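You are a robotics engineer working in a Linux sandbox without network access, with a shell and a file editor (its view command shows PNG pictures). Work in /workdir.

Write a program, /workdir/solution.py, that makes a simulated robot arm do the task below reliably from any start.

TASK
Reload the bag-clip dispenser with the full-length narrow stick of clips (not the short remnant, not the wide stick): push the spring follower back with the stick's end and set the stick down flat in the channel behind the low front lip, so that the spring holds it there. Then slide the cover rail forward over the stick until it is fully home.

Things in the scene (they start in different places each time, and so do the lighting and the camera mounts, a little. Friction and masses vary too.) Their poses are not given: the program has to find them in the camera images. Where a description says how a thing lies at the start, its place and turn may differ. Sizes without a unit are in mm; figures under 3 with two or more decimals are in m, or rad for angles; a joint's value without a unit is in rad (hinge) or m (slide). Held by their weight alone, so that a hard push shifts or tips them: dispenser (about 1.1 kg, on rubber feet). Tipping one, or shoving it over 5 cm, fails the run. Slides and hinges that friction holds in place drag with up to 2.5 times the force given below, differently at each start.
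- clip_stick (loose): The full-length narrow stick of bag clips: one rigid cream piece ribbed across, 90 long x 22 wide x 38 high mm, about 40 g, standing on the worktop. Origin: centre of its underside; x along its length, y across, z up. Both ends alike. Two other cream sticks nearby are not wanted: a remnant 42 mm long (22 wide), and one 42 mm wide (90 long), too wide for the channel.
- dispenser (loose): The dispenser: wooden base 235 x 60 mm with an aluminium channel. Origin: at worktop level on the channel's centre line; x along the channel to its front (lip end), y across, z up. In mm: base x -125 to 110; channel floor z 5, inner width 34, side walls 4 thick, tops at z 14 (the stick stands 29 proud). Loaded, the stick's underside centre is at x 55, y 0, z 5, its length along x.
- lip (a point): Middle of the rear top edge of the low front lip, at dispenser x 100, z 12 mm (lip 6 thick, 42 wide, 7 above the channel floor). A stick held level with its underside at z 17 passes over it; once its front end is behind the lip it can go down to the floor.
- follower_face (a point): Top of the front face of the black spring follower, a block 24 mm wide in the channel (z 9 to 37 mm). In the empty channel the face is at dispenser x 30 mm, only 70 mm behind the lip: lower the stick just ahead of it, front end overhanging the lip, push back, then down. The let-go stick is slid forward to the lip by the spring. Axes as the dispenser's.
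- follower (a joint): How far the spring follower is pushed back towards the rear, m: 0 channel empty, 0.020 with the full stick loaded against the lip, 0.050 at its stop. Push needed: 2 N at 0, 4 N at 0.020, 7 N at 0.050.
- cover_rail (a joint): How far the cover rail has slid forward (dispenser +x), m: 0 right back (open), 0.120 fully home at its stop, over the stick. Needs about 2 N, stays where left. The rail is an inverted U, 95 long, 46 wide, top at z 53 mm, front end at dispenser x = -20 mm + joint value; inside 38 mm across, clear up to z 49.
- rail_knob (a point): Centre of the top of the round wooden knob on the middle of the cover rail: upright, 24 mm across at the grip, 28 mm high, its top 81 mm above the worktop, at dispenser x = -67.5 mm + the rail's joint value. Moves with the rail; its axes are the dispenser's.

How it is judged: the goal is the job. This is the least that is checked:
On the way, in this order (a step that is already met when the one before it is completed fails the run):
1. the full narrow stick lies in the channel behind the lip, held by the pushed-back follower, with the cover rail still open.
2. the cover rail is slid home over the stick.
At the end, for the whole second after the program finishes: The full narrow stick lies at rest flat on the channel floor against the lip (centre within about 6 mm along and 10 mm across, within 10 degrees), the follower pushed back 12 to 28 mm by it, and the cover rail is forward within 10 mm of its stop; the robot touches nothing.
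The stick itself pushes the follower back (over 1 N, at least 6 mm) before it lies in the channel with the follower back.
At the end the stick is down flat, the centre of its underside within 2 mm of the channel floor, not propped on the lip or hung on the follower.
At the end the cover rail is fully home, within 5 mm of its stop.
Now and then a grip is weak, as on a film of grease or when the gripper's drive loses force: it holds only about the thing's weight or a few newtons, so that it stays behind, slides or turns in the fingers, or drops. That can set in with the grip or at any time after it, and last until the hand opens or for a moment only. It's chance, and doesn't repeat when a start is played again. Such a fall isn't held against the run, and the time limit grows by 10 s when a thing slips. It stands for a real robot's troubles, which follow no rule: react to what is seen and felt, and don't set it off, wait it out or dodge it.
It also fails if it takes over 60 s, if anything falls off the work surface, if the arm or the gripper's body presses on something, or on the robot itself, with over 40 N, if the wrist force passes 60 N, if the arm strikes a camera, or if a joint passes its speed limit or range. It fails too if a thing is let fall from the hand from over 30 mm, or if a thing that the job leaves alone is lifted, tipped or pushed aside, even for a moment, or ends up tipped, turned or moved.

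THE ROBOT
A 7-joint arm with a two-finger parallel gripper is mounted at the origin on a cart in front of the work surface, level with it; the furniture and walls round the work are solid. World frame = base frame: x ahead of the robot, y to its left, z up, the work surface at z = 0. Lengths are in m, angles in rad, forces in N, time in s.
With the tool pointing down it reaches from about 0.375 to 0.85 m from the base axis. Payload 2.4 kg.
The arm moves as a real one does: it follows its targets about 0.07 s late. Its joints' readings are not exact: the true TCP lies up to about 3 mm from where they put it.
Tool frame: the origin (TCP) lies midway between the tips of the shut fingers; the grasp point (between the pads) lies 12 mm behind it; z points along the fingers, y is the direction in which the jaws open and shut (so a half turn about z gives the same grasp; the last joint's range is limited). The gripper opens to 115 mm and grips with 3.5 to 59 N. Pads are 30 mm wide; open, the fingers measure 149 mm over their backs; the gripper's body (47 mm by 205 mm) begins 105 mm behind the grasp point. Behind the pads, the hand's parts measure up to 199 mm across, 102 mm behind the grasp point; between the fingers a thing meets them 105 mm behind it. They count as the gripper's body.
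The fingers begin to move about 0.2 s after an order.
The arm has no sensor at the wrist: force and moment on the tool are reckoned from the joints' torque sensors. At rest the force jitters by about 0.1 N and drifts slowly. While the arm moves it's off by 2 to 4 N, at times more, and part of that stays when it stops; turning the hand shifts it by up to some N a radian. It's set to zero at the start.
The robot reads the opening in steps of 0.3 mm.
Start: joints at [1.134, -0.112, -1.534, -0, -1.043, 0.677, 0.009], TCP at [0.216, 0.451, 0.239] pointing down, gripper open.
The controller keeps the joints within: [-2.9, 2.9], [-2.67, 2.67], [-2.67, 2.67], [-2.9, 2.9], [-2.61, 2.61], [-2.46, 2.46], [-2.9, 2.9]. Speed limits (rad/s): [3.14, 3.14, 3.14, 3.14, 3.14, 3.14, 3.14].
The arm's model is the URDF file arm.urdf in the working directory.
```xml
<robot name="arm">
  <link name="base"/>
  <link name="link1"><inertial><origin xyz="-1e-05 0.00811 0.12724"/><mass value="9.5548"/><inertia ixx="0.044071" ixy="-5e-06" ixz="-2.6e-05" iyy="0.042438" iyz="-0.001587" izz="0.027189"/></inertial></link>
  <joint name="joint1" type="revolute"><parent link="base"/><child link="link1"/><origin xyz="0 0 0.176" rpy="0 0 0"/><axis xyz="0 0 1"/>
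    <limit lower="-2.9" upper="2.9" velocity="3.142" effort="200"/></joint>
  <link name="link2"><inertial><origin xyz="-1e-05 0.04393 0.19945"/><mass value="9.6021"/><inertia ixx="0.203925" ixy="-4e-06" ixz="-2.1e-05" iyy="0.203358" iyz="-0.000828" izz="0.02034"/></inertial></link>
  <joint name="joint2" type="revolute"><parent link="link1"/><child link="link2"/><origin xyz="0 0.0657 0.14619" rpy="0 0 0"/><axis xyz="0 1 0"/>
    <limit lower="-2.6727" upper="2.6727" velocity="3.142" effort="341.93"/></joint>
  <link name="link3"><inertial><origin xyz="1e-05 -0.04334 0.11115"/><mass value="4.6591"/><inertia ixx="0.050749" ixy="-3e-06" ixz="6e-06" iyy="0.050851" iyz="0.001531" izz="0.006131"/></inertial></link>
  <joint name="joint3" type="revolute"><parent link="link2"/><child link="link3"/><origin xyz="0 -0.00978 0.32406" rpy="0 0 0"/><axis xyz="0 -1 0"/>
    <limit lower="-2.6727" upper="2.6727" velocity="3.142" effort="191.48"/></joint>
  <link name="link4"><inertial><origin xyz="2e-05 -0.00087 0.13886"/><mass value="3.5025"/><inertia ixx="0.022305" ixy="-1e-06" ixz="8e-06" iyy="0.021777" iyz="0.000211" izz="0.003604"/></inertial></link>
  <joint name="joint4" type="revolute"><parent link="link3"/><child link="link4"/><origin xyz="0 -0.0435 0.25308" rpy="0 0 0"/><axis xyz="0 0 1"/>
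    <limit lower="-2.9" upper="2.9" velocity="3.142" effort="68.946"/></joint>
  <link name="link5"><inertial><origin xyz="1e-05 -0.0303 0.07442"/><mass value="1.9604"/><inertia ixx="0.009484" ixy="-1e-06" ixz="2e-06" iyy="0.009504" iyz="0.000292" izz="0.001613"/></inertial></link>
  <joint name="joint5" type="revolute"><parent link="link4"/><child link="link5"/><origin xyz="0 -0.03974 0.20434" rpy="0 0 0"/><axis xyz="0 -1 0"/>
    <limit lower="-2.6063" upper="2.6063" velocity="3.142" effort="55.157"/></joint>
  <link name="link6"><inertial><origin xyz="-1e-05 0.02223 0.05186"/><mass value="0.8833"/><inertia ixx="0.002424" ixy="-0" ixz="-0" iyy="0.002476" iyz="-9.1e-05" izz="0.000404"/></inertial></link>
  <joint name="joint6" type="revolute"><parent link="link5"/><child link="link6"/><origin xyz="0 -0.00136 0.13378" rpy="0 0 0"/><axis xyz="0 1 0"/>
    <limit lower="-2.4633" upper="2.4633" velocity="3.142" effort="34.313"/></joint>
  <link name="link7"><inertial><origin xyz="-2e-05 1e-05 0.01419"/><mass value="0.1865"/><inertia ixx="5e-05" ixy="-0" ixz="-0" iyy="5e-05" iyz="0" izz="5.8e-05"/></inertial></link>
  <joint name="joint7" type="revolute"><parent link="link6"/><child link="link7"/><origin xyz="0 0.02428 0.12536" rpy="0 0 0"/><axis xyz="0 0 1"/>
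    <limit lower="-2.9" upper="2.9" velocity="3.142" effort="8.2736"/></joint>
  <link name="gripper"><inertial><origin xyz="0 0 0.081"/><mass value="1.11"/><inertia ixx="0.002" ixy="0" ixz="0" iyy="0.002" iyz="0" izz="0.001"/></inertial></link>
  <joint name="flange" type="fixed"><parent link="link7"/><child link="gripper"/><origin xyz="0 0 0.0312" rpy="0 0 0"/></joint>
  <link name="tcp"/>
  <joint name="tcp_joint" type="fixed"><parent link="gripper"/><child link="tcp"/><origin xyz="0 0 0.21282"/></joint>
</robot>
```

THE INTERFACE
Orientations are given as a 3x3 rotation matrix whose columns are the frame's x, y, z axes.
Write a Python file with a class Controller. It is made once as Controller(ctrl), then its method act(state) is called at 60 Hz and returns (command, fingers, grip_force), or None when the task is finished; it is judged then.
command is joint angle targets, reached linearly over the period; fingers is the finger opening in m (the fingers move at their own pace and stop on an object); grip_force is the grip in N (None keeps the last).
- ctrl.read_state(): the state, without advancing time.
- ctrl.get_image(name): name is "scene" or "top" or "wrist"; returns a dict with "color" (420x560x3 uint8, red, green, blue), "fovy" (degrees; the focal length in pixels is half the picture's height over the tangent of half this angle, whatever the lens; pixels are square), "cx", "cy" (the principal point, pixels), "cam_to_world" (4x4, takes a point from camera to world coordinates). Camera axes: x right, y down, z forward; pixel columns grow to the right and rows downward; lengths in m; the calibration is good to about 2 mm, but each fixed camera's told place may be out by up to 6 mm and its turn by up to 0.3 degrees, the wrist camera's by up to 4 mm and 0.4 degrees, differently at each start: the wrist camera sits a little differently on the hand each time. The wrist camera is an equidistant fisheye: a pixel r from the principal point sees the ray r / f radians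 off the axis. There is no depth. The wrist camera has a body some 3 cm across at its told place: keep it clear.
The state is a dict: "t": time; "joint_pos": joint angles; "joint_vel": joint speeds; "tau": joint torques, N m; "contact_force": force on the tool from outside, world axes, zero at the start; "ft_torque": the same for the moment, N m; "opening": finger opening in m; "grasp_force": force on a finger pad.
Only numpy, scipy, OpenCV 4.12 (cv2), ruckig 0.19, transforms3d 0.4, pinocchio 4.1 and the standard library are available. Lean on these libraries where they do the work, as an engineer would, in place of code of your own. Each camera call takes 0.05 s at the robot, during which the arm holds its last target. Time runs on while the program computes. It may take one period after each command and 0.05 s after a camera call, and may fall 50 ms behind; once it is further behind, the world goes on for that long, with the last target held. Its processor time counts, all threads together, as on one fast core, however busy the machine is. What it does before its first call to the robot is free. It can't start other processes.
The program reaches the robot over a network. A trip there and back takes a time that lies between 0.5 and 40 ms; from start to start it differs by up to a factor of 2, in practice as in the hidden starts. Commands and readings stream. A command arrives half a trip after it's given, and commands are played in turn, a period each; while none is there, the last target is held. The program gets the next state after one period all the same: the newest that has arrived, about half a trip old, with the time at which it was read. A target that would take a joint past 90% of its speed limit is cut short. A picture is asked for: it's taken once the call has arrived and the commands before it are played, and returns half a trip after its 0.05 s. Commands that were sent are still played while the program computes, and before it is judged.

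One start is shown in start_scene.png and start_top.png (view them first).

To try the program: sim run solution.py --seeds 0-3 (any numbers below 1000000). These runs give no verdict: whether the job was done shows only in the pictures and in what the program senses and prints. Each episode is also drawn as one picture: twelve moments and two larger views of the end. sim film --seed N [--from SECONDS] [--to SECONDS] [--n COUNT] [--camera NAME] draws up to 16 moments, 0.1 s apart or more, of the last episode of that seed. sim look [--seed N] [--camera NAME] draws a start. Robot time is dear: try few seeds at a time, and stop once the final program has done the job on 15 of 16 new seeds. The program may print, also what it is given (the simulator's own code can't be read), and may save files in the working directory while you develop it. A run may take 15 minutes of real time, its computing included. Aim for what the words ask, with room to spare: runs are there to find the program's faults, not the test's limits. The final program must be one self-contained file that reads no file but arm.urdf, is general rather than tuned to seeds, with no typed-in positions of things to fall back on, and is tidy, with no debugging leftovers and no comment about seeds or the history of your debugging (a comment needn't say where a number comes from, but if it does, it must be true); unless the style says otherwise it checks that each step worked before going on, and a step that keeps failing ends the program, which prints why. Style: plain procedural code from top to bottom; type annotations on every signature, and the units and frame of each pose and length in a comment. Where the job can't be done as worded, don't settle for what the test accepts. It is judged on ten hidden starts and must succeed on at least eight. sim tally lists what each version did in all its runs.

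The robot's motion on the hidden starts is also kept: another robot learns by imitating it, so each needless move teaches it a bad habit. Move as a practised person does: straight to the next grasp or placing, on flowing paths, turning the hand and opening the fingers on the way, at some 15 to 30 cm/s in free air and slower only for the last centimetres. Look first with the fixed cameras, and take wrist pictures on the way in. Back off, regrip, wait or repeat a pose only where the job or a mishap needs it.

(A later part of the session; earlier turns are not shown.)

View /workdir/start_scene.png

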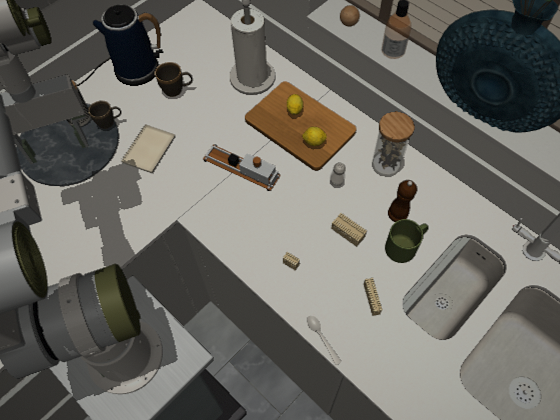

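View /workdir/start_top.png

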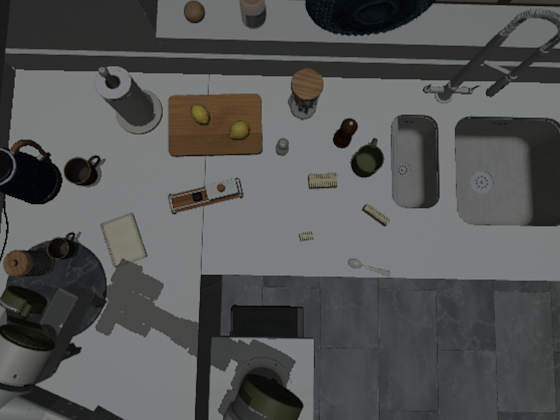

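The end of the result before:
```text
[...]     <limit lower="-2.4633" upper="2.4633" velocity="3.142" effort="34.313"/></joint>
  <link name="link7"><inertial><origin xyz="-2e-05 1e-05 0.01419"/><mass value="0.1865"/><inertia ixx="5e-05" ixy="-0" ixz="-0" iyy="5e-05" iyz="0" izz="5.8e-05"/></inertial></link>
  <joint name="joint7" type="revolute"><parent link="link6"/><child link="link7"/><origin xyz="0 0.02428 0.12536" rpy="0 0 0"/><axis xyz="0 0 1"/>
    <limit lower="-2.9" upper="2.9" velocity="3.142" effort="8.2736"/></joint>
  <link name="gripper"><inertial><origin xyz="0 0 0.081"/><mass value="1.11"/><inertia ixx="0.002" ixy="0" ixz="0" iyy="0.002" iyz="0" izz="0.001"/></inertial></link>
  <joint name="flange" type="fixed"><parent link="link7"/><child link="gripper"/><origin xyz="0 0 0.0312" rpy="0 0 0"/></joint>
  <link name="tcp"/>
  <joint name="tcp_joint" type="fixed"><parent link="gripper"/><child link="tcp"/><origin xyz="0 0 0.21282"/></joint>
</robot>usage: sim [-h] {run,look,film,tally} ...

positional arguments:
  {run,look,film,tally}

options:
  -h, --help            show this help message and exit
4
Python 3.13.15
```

```bash
cd /workdir; for c in run look film tally; do sim $c --help; done; ls pics; for s in 0 1 2 3; do sim look --seed $s; done; ls -la pics
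```

```text
usage: sim run [-h] [--seeds SEEDS] [--film] program

positional arguments:
  program

options:
  -h, --help     show this help message and exit
  --seeds SEEDS
  --film
usage: sim look [-h] [--seed SEED] [--camera CAMERA]

options:
  -h, --help       show this help message and exit
  --seed SEED
  --camera CAMERA
usage: sim film [-h] [--seed SEED] [--from START] [--to STOP] [--n N]
                [--camera CAMERA]

options:
  -h, --help       show this help message and exit
  --seed SEED
  --from START
  --to STOP
  --n N
  --camera CAMERA
usage: sim tally [-h] [program]

positional arguments:
  program

options:
  -h, --help  show this help message and exit
picture: /workdir/pics/look_1.png
picture: /workdir/pics/look_2.png
picture: /workdir/pics/look_3.png
picture: /workdir/pics/look_4.png
total 1288
drwxr-xr-x 2 agent agent   4096 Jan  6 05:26 .
drwxr-xr-x 3 agent agent   4096 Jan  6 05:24 ..
-rw-r--r-- 1 agent agent 315277 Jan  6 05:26 look_1.png
-rw-r--r-- 1 agent agent 328369 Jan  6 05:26 look_2.png
-rw-r--r-- 1 agent agent 334169 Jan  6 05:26 look_3.png
-rw-r--r-- 1 agent agent 327133 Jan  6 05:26 look_4.png
```

```bash
cd /workdir; for s in 0 1 2 3 4 5; do sim look --seed $s --camera top; done; sim look --seed 0 --camera wrist; python -c "
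import cv2,numpy as np
a=[cv2.imread(f'pics/look_{i}.png') for i in range(1,12)]
print([x.shape for x in a])
cv2.imwrite('m1.png',np.vstack([np.hstack(a[0:2]),np.hstack(a[2:4])]))
cv2.imwrite('m2.png',np.vstack([np.hstack(a[4:7]),np.hstack(a[7:10])]))
"
```

View /workdir/m1.png

View /workdir/m2.png

View /workdir/pics/look_11.png

```text
picture: /workdir/pics/look_5.png
picture: /workdir/pics/look_6.png
picture: /workdir/pics/look_7.png
picture: /workdir/pics/look_8.png
picture: /workdir/pics/look_9.png
picture: /workdir/pics/look_10.png
picture: /workdir/pics/look_11.png
[(420, 560, 3), (420, 560, 3), (420, 560, 3), (420, 560, 3), (420, 560, 3), (420, 560, 3), (420, 560, 3), (420, 560, 3), (420, 560, 3), (420, 560, 3), (420, 560, 3)]
```

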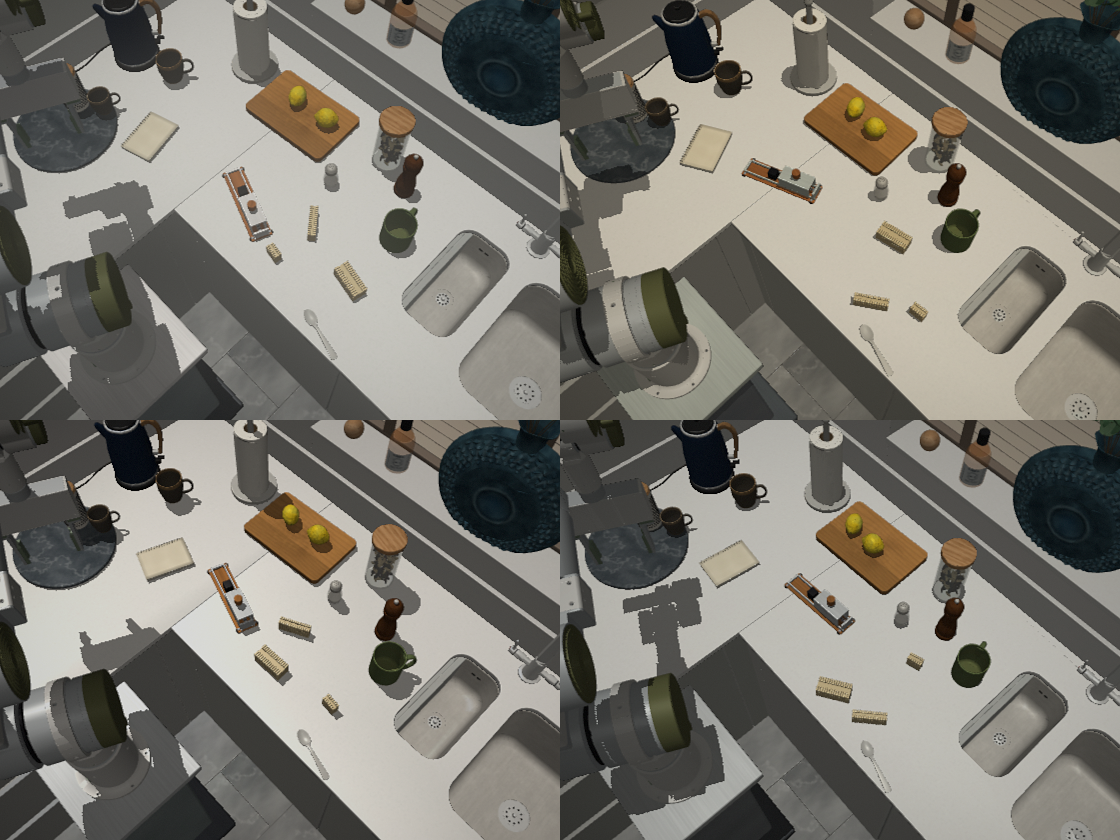

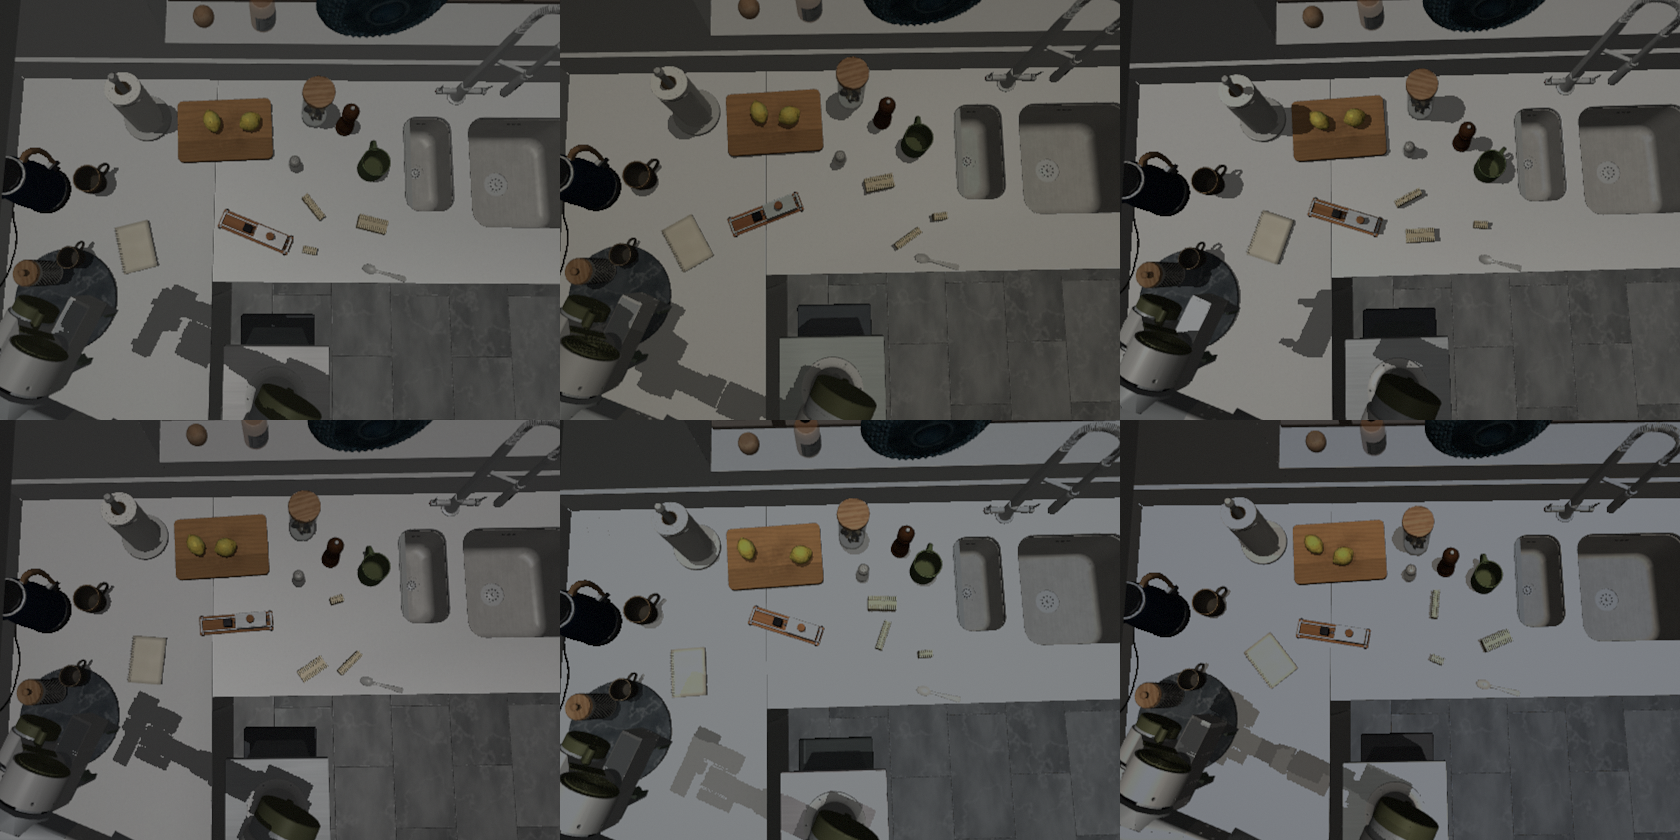

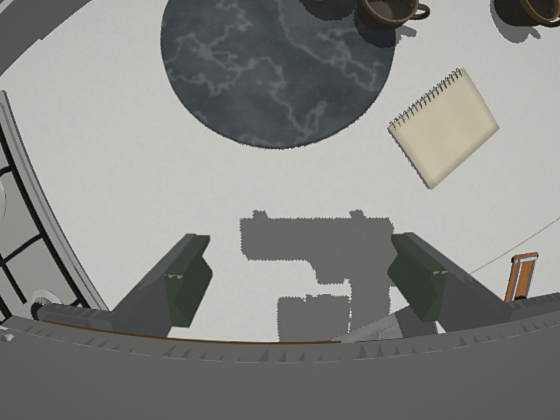

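```bash
cd /workdir; mkdir -p data; cat > cap.py <<'E'
import numpy as np, pickle, time, os
class Controller:
    def __init__(s, ctrl):
        s.c=ctrl
    def act(s, st):
        d={n:s.c.get_image(n) for n in ('scene','top','wrist')}
        d['state']=st
        fn=f'data/start_{time.time_ns()}.pkl'
        pickle.dump(d,open(fn,'wb'))
        print(fn, os.getcwd())
        np.set_printoptions(precision=4,suppress=True)
        for n in ('scene','top','wrist'):
            print(n,{k:v for k,v in d[n].items() if k!='color'})
        print(st)
        return None
E
time sim run cap.py --seeds 0-1; ls data
```

```text
seed 0: ran (1.51 s)
  peaks (forces smoothed over 0.04 s; joint_speed as a share of its limit): {'wrist_N': 1.15, 'joint_speed': 0.01}
  printed:
    data/start_1799213230547869960.pkl /workdir
    scene {'fovy': 41.61897848290629, 'cx': 282.16670181786714, 'cy': 207.67463170152948, 'cam_to_world': array([[ 0.7062, -0.6282,  0.3265,  0.0504],
           [-0.7077, -0.6144,  0.3487, -0.5464],
           [-0.0185, -0.4773, -0.8785,  1.3502],
           [ 0.    ,  0.    ,  0.    ,  1.    ]])}
    top {'fovy': 50.8633028802258, 'cx': 281.1911933836503, 'cy': 210.98274217413817, 'cam_to_world': array([[ 0.0026, -0.9905,  0.1375,  0.3732],
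           [-1.    , -0.0029, -0.0016, -0.0106],
           [ 0.002 , -0.1375, -0.9905,  1.3795],
           [ 0.    ,  0.    ,  0.    ,  1.    ]])}
    wrist {'fovy': 65.70646984690485, 'cx': 281.7828625060932, 'cy': 211.78310944080079, 'cam_to_world': array([[ 0.9029, -0.4162, -0.1074,  0.2338],
           [-0.4298, -0.8749, -0.2229,  0.5192],
           [-0.0012,  0.2475, -0.9689,  0.4221],
           [ 0.    ,  0.    ,  0.    ,  1.    ]])}
    {'t': 0.0, 'joint_pos': array([ 1.1338, -0.1066, -1.5443,  0.0014, -1.0454,  0.6767,  0.0088]), 'joint_vel': array([-0.0049,  0.0193, -0.0292,  0.0032, -0.0086,  0.0083,  0.0003]), 'tau': array([ -0.0143, -33.8616,  39.0605,  -1.7231,   2.7171,   0.1158,
             0.02  ]), 'contact_force': array([0., 0., 0.]), 'ft_torque': array([-0.0024, -0.0015, -0.0036]), 'grasp_force': 0.0, 'opening': 0.11525400000000001}
seed 1: ran (1.52 s)
  peaks (forces smoothed over 0.04 s; joint_speed as a share of its limit): {'wrist_N': 1.15, 'joint_speed': 0.01}
  printed:
    data/start_1799213230529120657.pkl /workdir
    scene {'fovy': 41.61897848290629, 'cx': 282.16670181786714, 'cy': 207.67463170152948, 'cam_to_world': array([[ 0.7141, -0.6118,  0.3403,  0.0666],
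           [-0.7001, -0.6223,  0.3502, -0.528 ],
           [-0.0025, -0.4883, -0.8727,  1.3529],
           [ 0.    ,  0.    ,  0.    ,  1.    ]])}
    top {'fovy': 50.8633028802258, 'cx': 281.1911933836503, 'cy': 210.98274217413817, 'cam_to_world': array([[-0.0192, -0.9934,  0.1131,  0.373 ],
           [-0.9998,  0.0186, -0.0066, -0.0213],
           [ 0.0044, -0.1132, -0.9936,  1.375 ],
           [ 0.    ,  0.    ,  0.    ,  1.    ]])}
    wrist {'fovy': 65.70646984690485, 'cx': 281.7828625060932, 'cy': 211.78310944080079, 'cam_to_world': array([[ 0.9029, -0.4162, -0.1074,  0.2338],
           [-0.4298, -0.8749, -0.2229,  0.5192],
           [-0.0012,  0.2475, -0.9689,  0.4221],
           [ 0.    ,  0.    ,  0.    ,  1.    ]])}
    {'t': 0.0, 'joint_pos': array([ 1.1338, -0.1066, -1.5443,  0.0014, -1.0454,  0.6767,  0.0088]), 'joint_vel': array([-0.0046,  0.0201, -0.0249,  0.0051, -0.0083,  0.0066,  0.0009]), 'tau': array([ -0.0114, -33.8402,  39.0708,  -1.6976,   2.7362,   0.1241,
             0.0196]), 'contact_force': array([0., 0., 0.]), 'ft_torque': array([ 0.0035, -0.0081,  0.0024]), 'grasp_force': 0.0, 'opening': 0.11525400000000001}
2 run
start_1799213230529120657.pkl
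start_1799213230547869960.pkl

real	0m3.093s
user	0m0.016s
sys	0m0.008s
```

```bash
cd /workdir; python -c "
import cv2,numpy as np
a=cv2.imread('start_top.png')[150:270,150:410]; b=cv2.imread('start_scene.png')[130:330,170:430]
cv2.imwrite('m1.png',cv2.resize(np.vstack([a,b]),None,fx=4,fy=4,interpolation=cv2.INTER_CUBIC))
import pinocchio as pin,pickle,glob
np.set_printoptions(precision=4,suppress=True)
m=pin.buildModelFromUrdf('arm.urdf');d=m.createData()
s=pickle.load(open(sorted(glob.glob('data/*'))[0],'rb'))
pin.framesForwardKinematics(m,d,s['state']['joint_pos']);T=d.oMf[m.getFrameId('tcp')].homogeneous
print(T);print(np.linalg.inv(T)@s['wrist']['cam_to_world'])
"
```

View /workdir/m1.png

```text
[[-0.4309 -0.9023 -0.0089  0.2125]
 [-0.9022  0.431  -0.0159  0.446 ]
 [ 0.0182  0.0012 -0.9998  0.23  ]
 [ 0.      0.      0.      1.    ]]
[[-0.0013  0.9732  0.2298 -0.0717]
 [-1.     -0.0013 -0.0004  0.0126]
 [-0.0001 -0.2298  0.9732 -0.1935]
 [ 0.      0.      0.      1.    ]]
```

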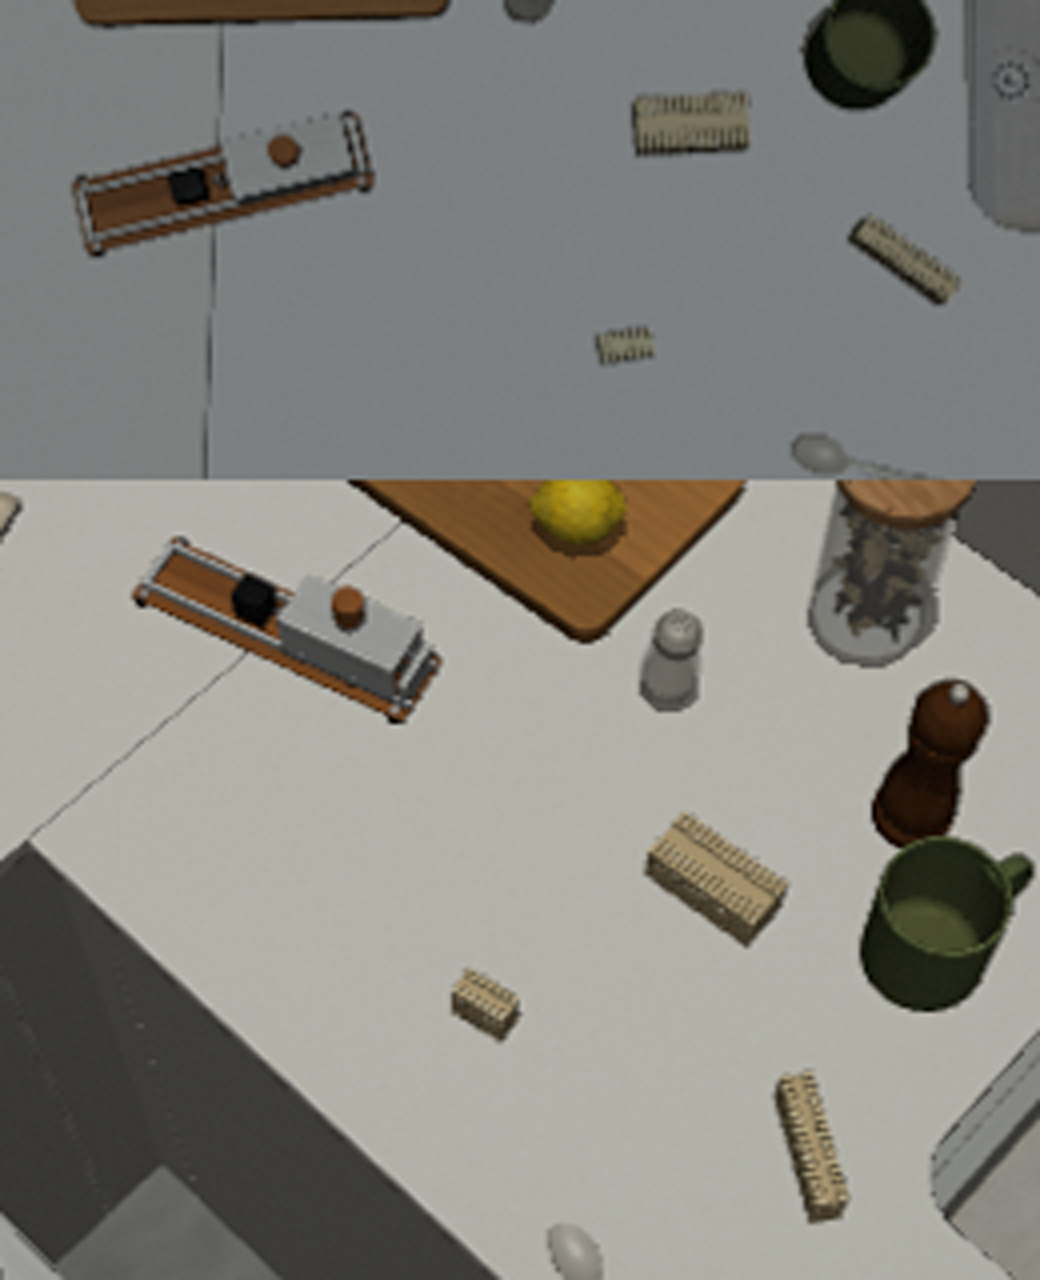

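```bash
cd /workdir; cat > dev.py <<'E'
import numpy as np, pickle, cv2
np.set_printoptions(precision=4,suppress=True,linewidth=200)
def back(im,uv,z):
    f=210/np.tan(np.radians(im['fovy'])/2);T=im['cam_to_world']
    d=T[:3,:3]@np.array([(uv[0]-im['cx'])/f,(uv[1]-im['cy'])/f,1]);return T[:3,3]+d*(z-T[2,3])/d[2]
E
python - <<'E'
from dev import *
s=pickle.load(open('data/start_1799213230547869960.pkl','rb'))
for n,uv,z in [('stick a',(305,196),.038),('stick b',(323,219),.038),('lip',(223,216),.012),('rear',(290,246),.012),('knob',(270,236),.081)]:
    print(n,back(s['top'],uv,z))
E
cat > survey.py <<'E'
import numpy as np, pickle, pinocchio as pin
from scipy.spatial.transform import Rotation as Rot
M=pin.buildModelFromUrdf('arm.urdf');D=M.createData();F=M.getFrameId('tcp')
def fk(q):
    pin.framesForwardKinematics(M,D,q);return D.oMf[F].homogeneous.copy()
def pose(p):
    h=p[3];T=np.eye(4);T[:3,0]=[-np.cos(h),-np.sin(h),0];T[:3,2]=[0,0,-1];T[:3,1]=np.cross(T[:3,2],T[:3,0]);T[:3,3]=p[:3];return T
def ik(T,q):
    for i in range(3):
        C=fk(q);e=np.r_[T[:3,3]-C[:3,3],pin.log3(T[:3,:3]@C[:3,:3].T)]
        J=pin.computeFrameJacobian(M,D,q,F,pin.LOCAL_WORLD_ALIGNED)
        q=q+J.T@np.linalg.solve(J@J.T+1e-5*np.eye(6),e)
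    return q
class Controller:
    def __init__(s,c): s.c=c;s.g=s.run();s.log=[];s.ims=[]
    def act(s,st):
        s.st=st;o=next(s.g,None)
        if o is None: pickle.dump((s.log,s.ims),open('data/survey.pkl','wb'));return None
        s.log.append((st,o[0].copy(),s.p.copy()));return o
    def go(s,p,T,w,hold=.3):
        p0=s.p.copy();p=np.array(p);n=int(T*60)
        for i in range(n+int(hold*60)):
            u=min(1,(i+1)/n);s.p=p0+(p-p0)*u**3*(10-15*u+6*u*u);s.q=ik(pose(s.p),s.q);yield s.q,w,40
    def snap(s):
        s.ims.append((s.st,s.c.get_image('wrist'),s.c.get_image('top'),s.c.get_image('scene')))
    def run(s):
        s.q=np.array([1.134,-0.112,-1.534,0,-1.043,0.677,0.009]);s.p=np.r_[fk(s.q)[:3,3],1.125]
        yield from s.go(s.p,.5,.115,0)
        yield from s.go([.47,.15,.2,1.15],2,.05);s.snap()
        yield from s.go([.51,.135,.1,1.15],1,.022);s.snap()
        yield from s.go([.48,.06,.11,1.15],.8,.0);s.snap()
        yield from s.go([.57,-.105,.12,.65],1.2,.05);s.snap()
        yield from s.go([.57,-.105,.06,.65],.8,.05);s.snap()
E
sim run survey.py --seeds 0
```

```text
stick a [ 0.6063 -0.0861  0.038 ]
stick b [ 0.5351 -0.1409  0.038 ]
lip [0.5468 0.1686 0.012 ]
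rear [ 0.4539 -0.0404  0.012 ]
knob [0.4791 0.02   0.081 ]
seed 0: ran (10.16 s)
  peaks (forces smoothed over 0.04 s; joint_speed as a share of its limit): {'wrist_N': 1.58, 'joint_speed': 0.26}
seed 0 drawn, picture: /workdir/pics/film_3_0.png
1 run
```

```bash
cd /workdir; python - <<'E'
from dev import *
from survey import fk
log,ims=pickle.load(open('data/survey.pkl','rb'))
a=[cv2.resize(i[1]['color'][...,::-1],None,fx=1.6,fy=1.6,interpolation=cv2.INTER_CUBIC) for i in ims]
cv2.imwrite('m1.png',np.vstack([np.hstack(a[0:2]),np.hstack([a[2],a[4]])]))
for st,q,p in log[::10]:
    print(f"{st['t']:.3f}",p,(fk(st['joint_pos'])[:3,3]-p[:3])*1000,st['contact_force'],round(st['opening'],4))
for i in ims: print(np.linalg.inv(fk(i[0]['joint_pos']))@i[1]['cam_to_world'])
E
```

View /workdir/m1.png

View /workdir/pics/film_3_0.png

```text
0.000 [0.2154 0.451  0.2383 1.125 ] [-2.913  -4.9372 -8.348 ] [0. 0. 0.] 0.1153
0.158 [0.2154 0.451  0.2383 1.125 ] [-2.7931 -4.6974 -8.0271] [-0.3675  0.0227 -0.2037] 0.1153
0.325 [0.2154 0.451  0.2383 1.125 ] [-2.244  -3.4251 -5.4589] [-1.0449 -1.6854 -0.4462] 0.1149
0.492 [0.2154 0.451  0.2383 1.125 ] [-1.1723 -1.0903 -1.7146] [-0.9323 -0.4259 -1.6892] 0.1149
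0.658 [0.2171 0.449  0.2381 1.1252] [-2.2111  1.3185 -0.4397] [-0.3186 -0.4035 -1.4221] 0.1149
0.825 [0.2257 0.4388 0.2368 1.126 ] [-6.3512 10.4004  3.7302] [-0.7547  1.2251  0.22  ] 0.1053
0.992 [0.244  0.4171 0.234  1.1278] [-11.6797  15.9788   3.5142] [-0.3585  1.3711 -1.2393] 0.0852
1.158 [0.272  0.384  0.2298 1.1306] [-16.7253  21.8723   4.1165] [-1.5076  0.7284  0.2254] 0.0646
1.325 [0.3074 0.3422 0.2245 1.134 ] [-20.3643  26.3688   5.1069] [-1.4628  0.5327 -0.0846] 0.0506
1.492 [0.3467 0.2958 0.2186 1.1379] [-21.7467  28.1208   5.6596] [-0.4988  0.7775 -0.7162] 0.0499
1.658 [0.3855 0.2499 0.2127 1.1417] [-21.5484  26.0196   5.7078] [-0.8863  1.7517 -2.2564] 0.0499
1.825 [0.4197 0.2095 0.2076 1.1451] [-20.1478  20.7055   5.0057] [-0.0125  0.2209 -0.5228] 0.0499
1.992 [0.4458 0.1786 0.2036 1.1476] [-15.7942  14.3799   2.7424] [-0.3265  0.0279 -1.31  ] 0.0499
2.158 [0.4621 0.1593 0.2012 1.1492] [-9.0785  7.8317  1.495 ] [-0.0235  0.4021 -1.3689] 0.0499
2.325 [0.469  0.1511 0.2001 1.1499] [-3.3981  2.1698  0.7084] [-0.4948 -0.1516 -0.9595] 0.0499
2.492 [0.47 0.15 0.2  1.15] [-0.4171 -0.2866  0.0907] [-0.8748  0.1068 -1.6178] 0.0499
2.658 [0.47 0.15 0.2  1.15] [-0.0876 -0.184   0.2448] [-0.4433  0.1631 -1.0889] 0.0499
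3.033 [0.47   0.15   0.1999 1.15  ] [-0.0489 -0.0457  0.1337] [-0.3912  0.3143 -1.3225] 0.0499
3.200 [0.4729 0.1489 0.1928 1.15  ] [-2.1295  0.9193  6.7292] [-0.8667  0.1053 -0.7355] 0.0499
3.367 [0.4816 0.1457 0.1711 1.15  ] [-2.8512  2.8948 18.386 ] [-1.048  -0.6396  0.7976] 0.0366
3.533 [0.4937 0.1411 0.1407 1.15  ] [-6.7736  2.3947 18.0141] [-1.2314  1.1099 -0.9804] 0.0229
3.700 [0.5043 0.1371 0.1142 1.15  ] [-6.1205  1.306  12.344 ] [-0.5467  0.3294 -1.0841] 0.0219
3.867 [0.5095 0.1352 0.1013 1.15  ] [-3.0647 -0.1039  3.4787] [-1.2446  0.1673 -1.4447] 0.0219
4.033 [0.51  0.135 0.1   1.15 ] [-0.2215 -0.4683 -0.505 ] [-1.4624  1.2044 -0.4516] 0.0219
4.200 [0.51  0.135 0.1   1.15 ] [-0.2785 -0.1853 -0.4753] [-1.4434  1.1323 -0.8592] 0.0219
4.583 [0.5097 0.1343 0.1001 1.15  ] [ 0.2016  0.6324 -0.4516] [-0.7566  0.1176 -0.9204] 0.0219
4.750 [0.5046 0.1215 0.1018 1.15  ] [ 4.897  10.6404 -2.6347] [-0.2763  0.9122 -1.6259] 0.0215
4.917 [0.4938 0.0946 0.1054 1.15  ] [ 7.0357 16.9656 -2.8694] [ 0.3867  1.4236 -0.9671] 0.0048
5.083 [0.4838 0.0695 0.1087 1.15  ] [ 5.6822 12.546  -0.9554] [-0.9807  0.6866 -0.802 ] 0.0003
5.250 [0.4801 0.0602 0.11   1.15  ] [1.6376 2.2514 0.6061] [-1.0396 -0.9395 -1.0192] 0.0003
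5.417 [0.48 0.06 0.11 1.15] [ 0.3431 -0.1554  0.3278] [-0.4005  1.2159 -1.388 ] 0.0003
5.583 [0.48 0.06 0.11 1.15] [ 0.2721 -0.2219  0.4102] [-0.7022  0.6225 -1.4088] 0.0003
5.958 [0.4814 0.0574 0.1102 1.142 ] [-1.1861  2.3176  0.2759] [-0.3586  0.174  -1.2622] 0.0003
6.125 [0.4907 0.0404 0.1112 1.0906] [-9.5589 13.3204 -2.5208] [-1.3931  1.1156 -1.9309] 0.0065
6.292 [0.509  0.0068 0.1132 0.9889] [-12.8347  22.1435  -2.2795] [-0.36    1.6681  0.1   ] 0.026
6.458 [ 0.532  -0.0353  0.1158  0.8611] [-15.1372  25.3741  -3.0175] [-0.4369  0.7841 -0.5188] 0.0462
6.625 [ 0.5529 -0.0737  0.1181  0.7449] [-13.0299  21.0114  -3.4719] [ 0.6852 -0.3631 -0.4392] 0.0499
6.792 [ 0.566  -0.0977  0.1196  0.672 ] [-8.0438 11.1218 -3.7679] [ 0.932  -0.8525 -0.6966] 0.0499
6.958 [ 0.5699 -0.1049  0.12    0.6503] [-2.6242  1.8293 -2.6032] [ 0.9722 -1.7147 -0.8525] 0.0499
7.125 [ 0.57  -0.105  0.12   0.65 ] [-0.5351  0.5205 -0.6761] [ 0.9119  0.1396 -0.5045] 0.0499
7.292 [ 0.57  -0.105  0.12   0.65 ] [-0.6536  0.4905 -0.8271] [ 1.7118 -0.2446 -1.227 ] 0.0499
7.667 [ 0.57   -0.105   0.1171  0.65  ] [-0.23    0.2958  2.2968] [ 2.5325 -0.1753 -1.3668] 0.0499
7.833 [ 0.57   -0.105   0.1014  0.65  ] [ 3.4573 -0.4312 16.7181] [ 1.9568 -0.5299  1.779 ] 0.0499
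8.000 [ 0.57   -0.105   0.0786  0.65  ] [ 0.6973  0.1195 15.0995] [ 1.0159 -0.4012  0.0241] 0.0499
8.167 [ 0.57   -0.105   0.0629  0.65  ] [-1.0027  0.4183  6.3557] [ 1.3618 -1.0348 -0.9774] 0.0499
8.333 [ 0.57  -0.105  0.06   0.65 ] [-0.9409  0.3987 -0.6014] [ 1.1353 -1.4409  0.473 ] 0.0499
8.500 [ 0.57  -0.105  0.06   0.65 ] [ 0.3099  0.1676 -0.1976] [ 1.916  -0.5872  0.0599] 0.0499
[[-0.0013  0.973   0.2307 -0.0716]
 [-1.     -0.0012 -0.0003  0.0125]
 [ 0.     -0.2307  0.973  -0.1931]
 [ 0.      0.      0.      1.    ]]
[[-0.0013  0.973   0.2307 -0.0716]
 [-1.     -0.0013 -0.0002  0.0126]
 [ 0.0001 -0.2307  0.973  -0.193 ]
 [ 0.      0.      0.      1.    ]]
[[-0.0012  0.973   0.2307 -0.0716]
 [-1.     -0.0012 -0.0003  0.0125]
 [-0.0001 -0.2307  0.973  -0.1931]
 [ 0.      0.      0.      1.    ]]
[[-0.0012  0.973   0.2306 -0.0716]
 [-1.     -0.0011 -0.0004  0.0125]
 [-0.0002 -0.2306  0.9731 -0.1931]
 [ 0.      0.      0.      1.    ]]
[[-0.0013  0.9731  0.2306 -0.0716]
 [-1.     -0.0012 -0.0004  0.0125]
 [-0.0001 -0.2306  0.9731 -0.1932]
 [ 0.      0.      0.      1.    ]]
```

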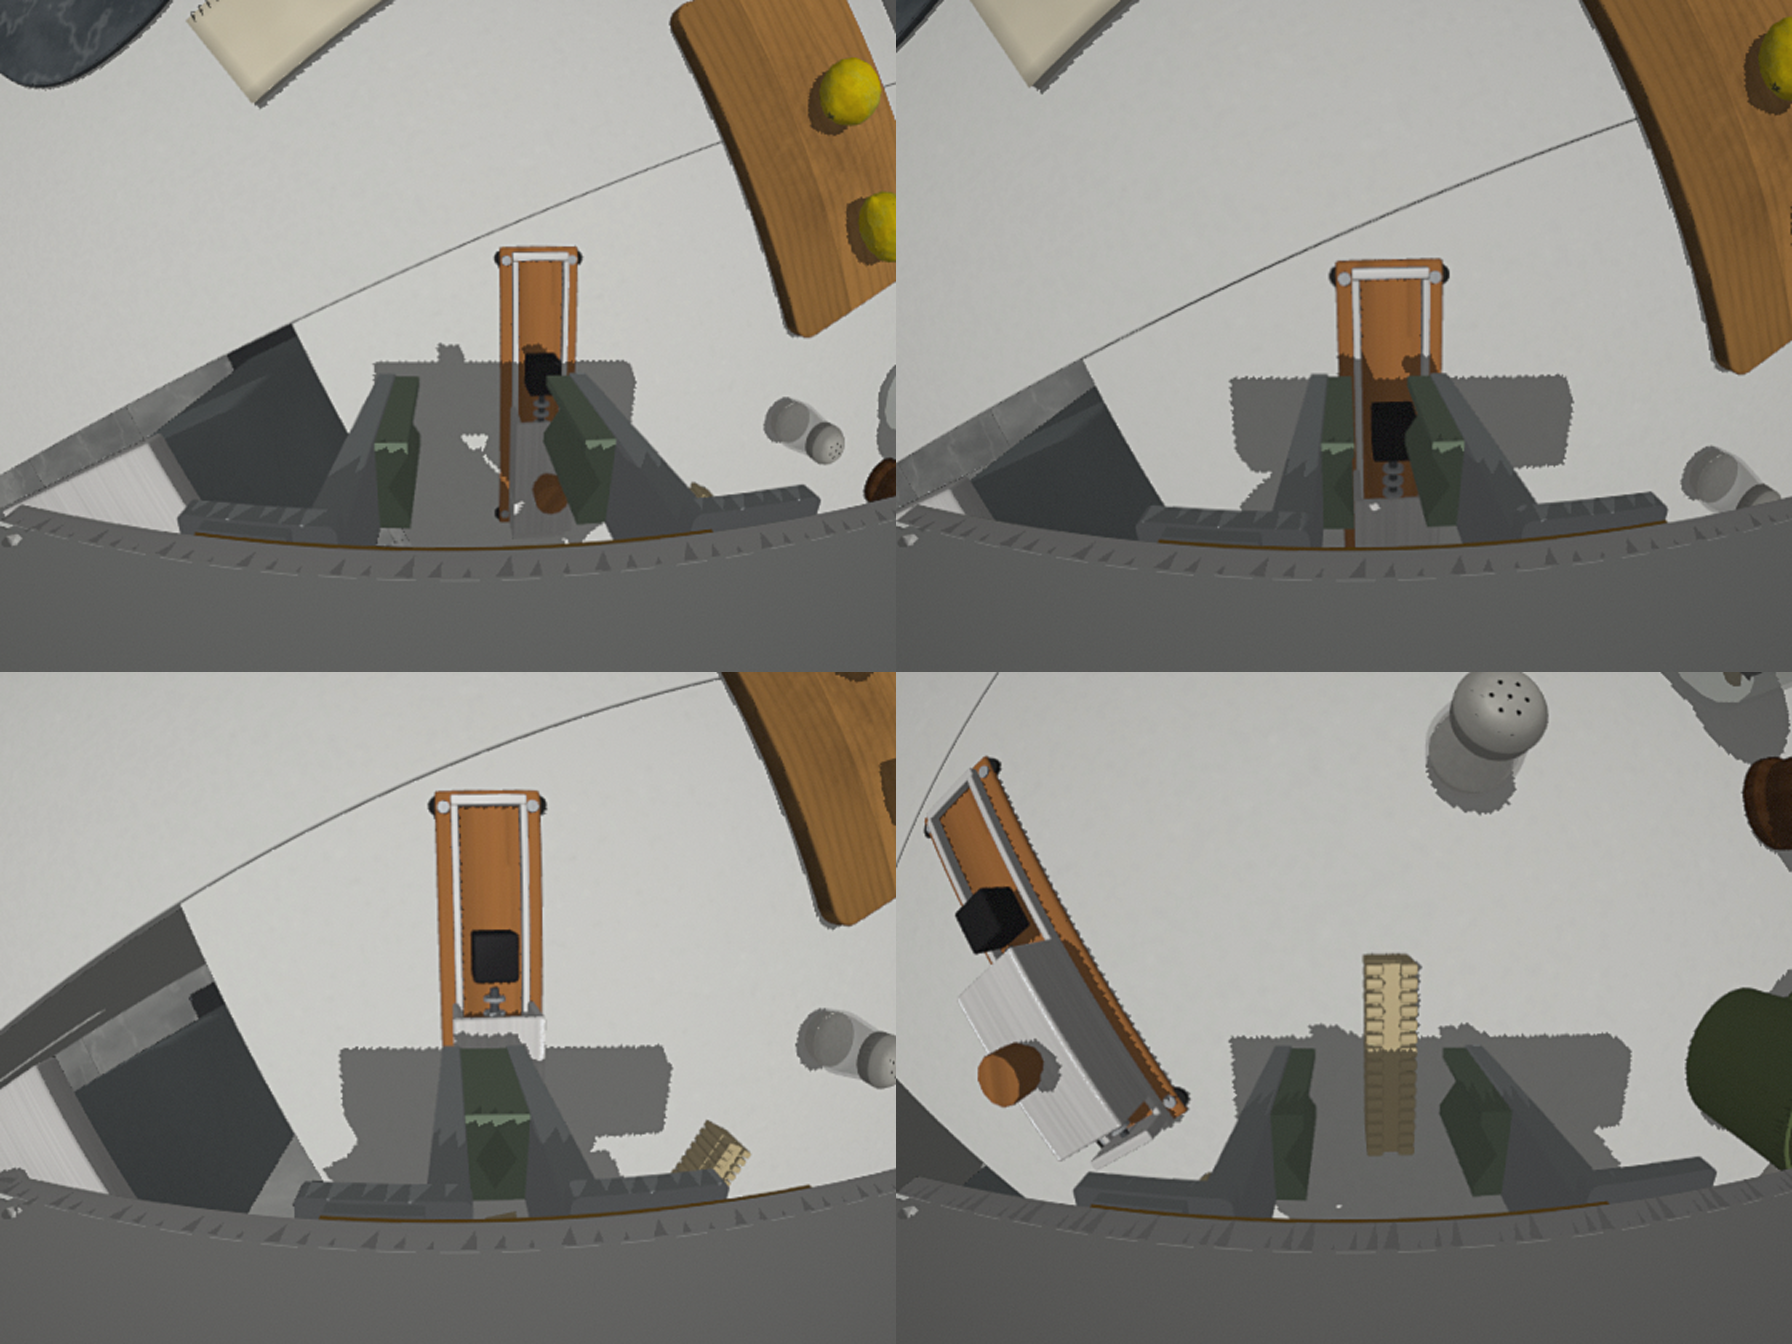

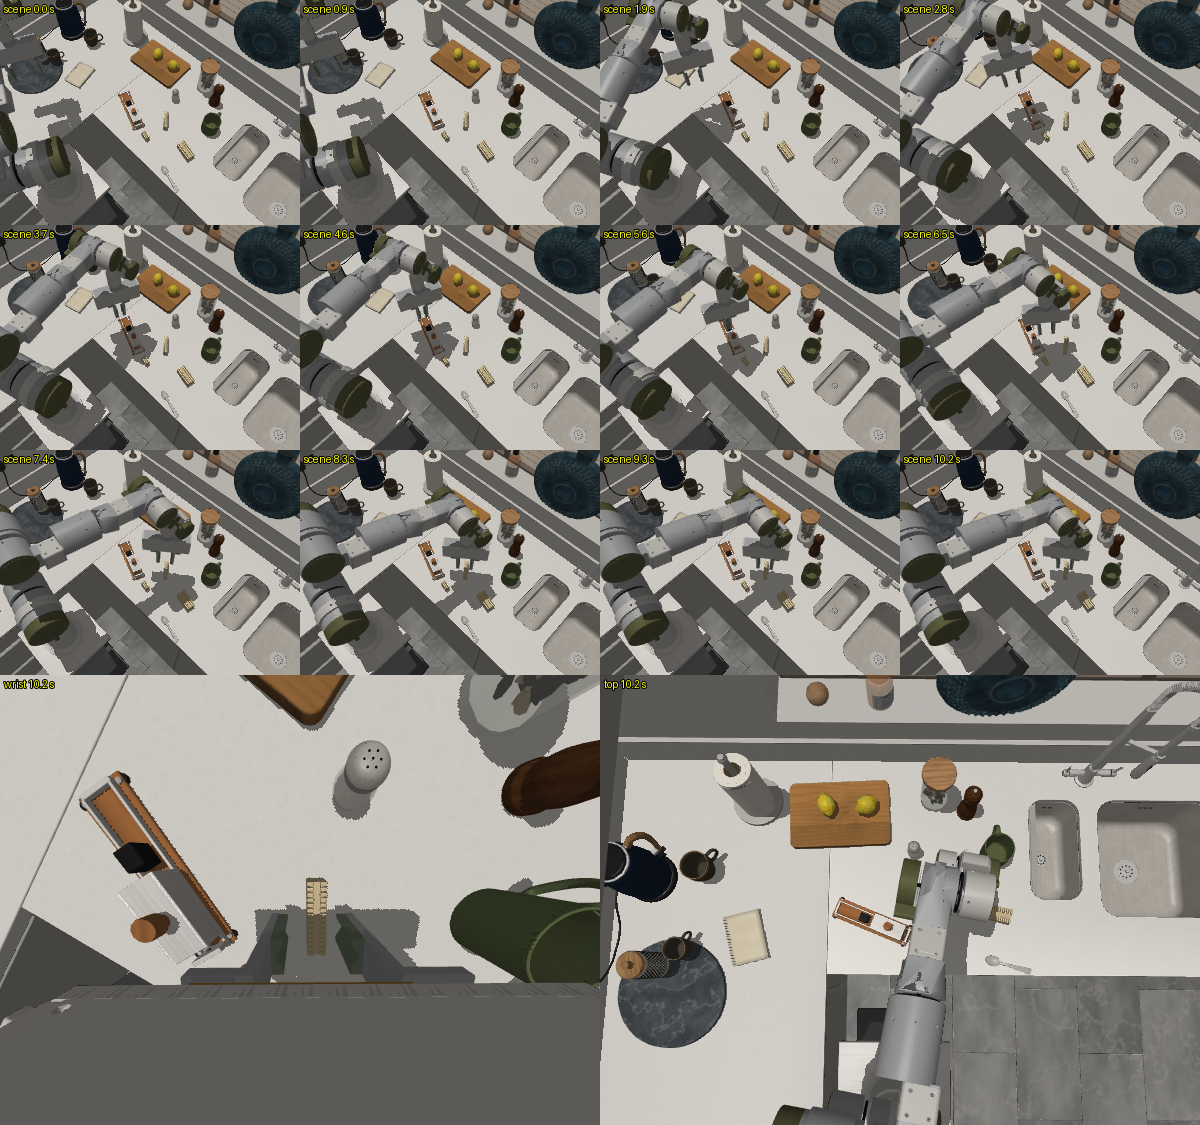

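```bash
cd /workdir; python - <<'E'
from dev import *
log,ims=pickle.load(open('data/survey.pkl','rb'))
def z(im,x0,y0,w,h,k): return cv2.resize(im[y0:y0+h,x0:x0+w,::-1],None,fx=k,fy=k,interpolation=cv2.INTER_CUBIC)
a=z(ims[4][1]['color'],270,165,80,150,7); b=z(ims[2][1]['color'],260,65,90,150,7); c=z(ims[4][1]['color'],10,150,110,150,7)
cv2.imwrite('m1.png',np.hstack([a,b,c]))
im=ims[4][1]['color']
for n,(x,y) in dict(stick=(309,200),stickshadow=(309,270),front=(309,179),table=(250,150),tshadow=(240,260),knob=(65,252),wood=(50,110),rail=(80,225),pad=(245,280),fing=(225,290),foll=(60,150)).items(): print(n,im[y-1:y+2,x-1:x+2].mean((0,1)))
for i in [2,3,4,5,6,7,8,9,10]:
    im=cv2.imread(f'pics/look_{i}.png')[...,::-1]; print(i,np.median(im[180:260,200:380].reshape(-1,3),0), im[200:205,180:200].std((0,1)))
E
for s in $(seq 6 45); do sim look --seed $s --camera top >/dev/null; done; ls pics | wc -l
```

View /workdir/m1.png

```text
stick [178.8889 162.3333 126.5556]
stickshadow [90.1111 82.2222 64.1111]
front [95.6667 87.1111 67.7778]
table [187.1111 188.2222 183.6667]
tshadow [55.5556 61.7778 53.8889]
knob [124.1111  82.4444  46.4444]
wood [136.2222  90.2222  50.    ]
rail [175.8889 174.8889 172.2222]
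pad [55.8889 62.8889 53.8889]
fing [68.8889 71.1111 71.2222]
foll [23.1111 24.     24.5556]
2 [200. 193. 176.] [8.5954 8.0837 7.1423]
3 [209. 204. 196.] [5.3907 5.663  5.8219]
4 [190. 188. 181.] [11.4643 11.3578 10.9042]
5 [132. 132. 129.] [0.771 0.866 0.857]
6 [126. 124. 117.] [0.7329 0.8273 0.9017]
7 [135.  134.  130.5] [22.6147 29.3304 34.7248]
8 [134. 133. 132.] [7.5132 8.7326 9.9172]
9 [128. 131. 134.] [17.1205 27.0643 36.7895]
10 [124. 128. 133.] [11.4051 21.3652 32.5853]
52
```

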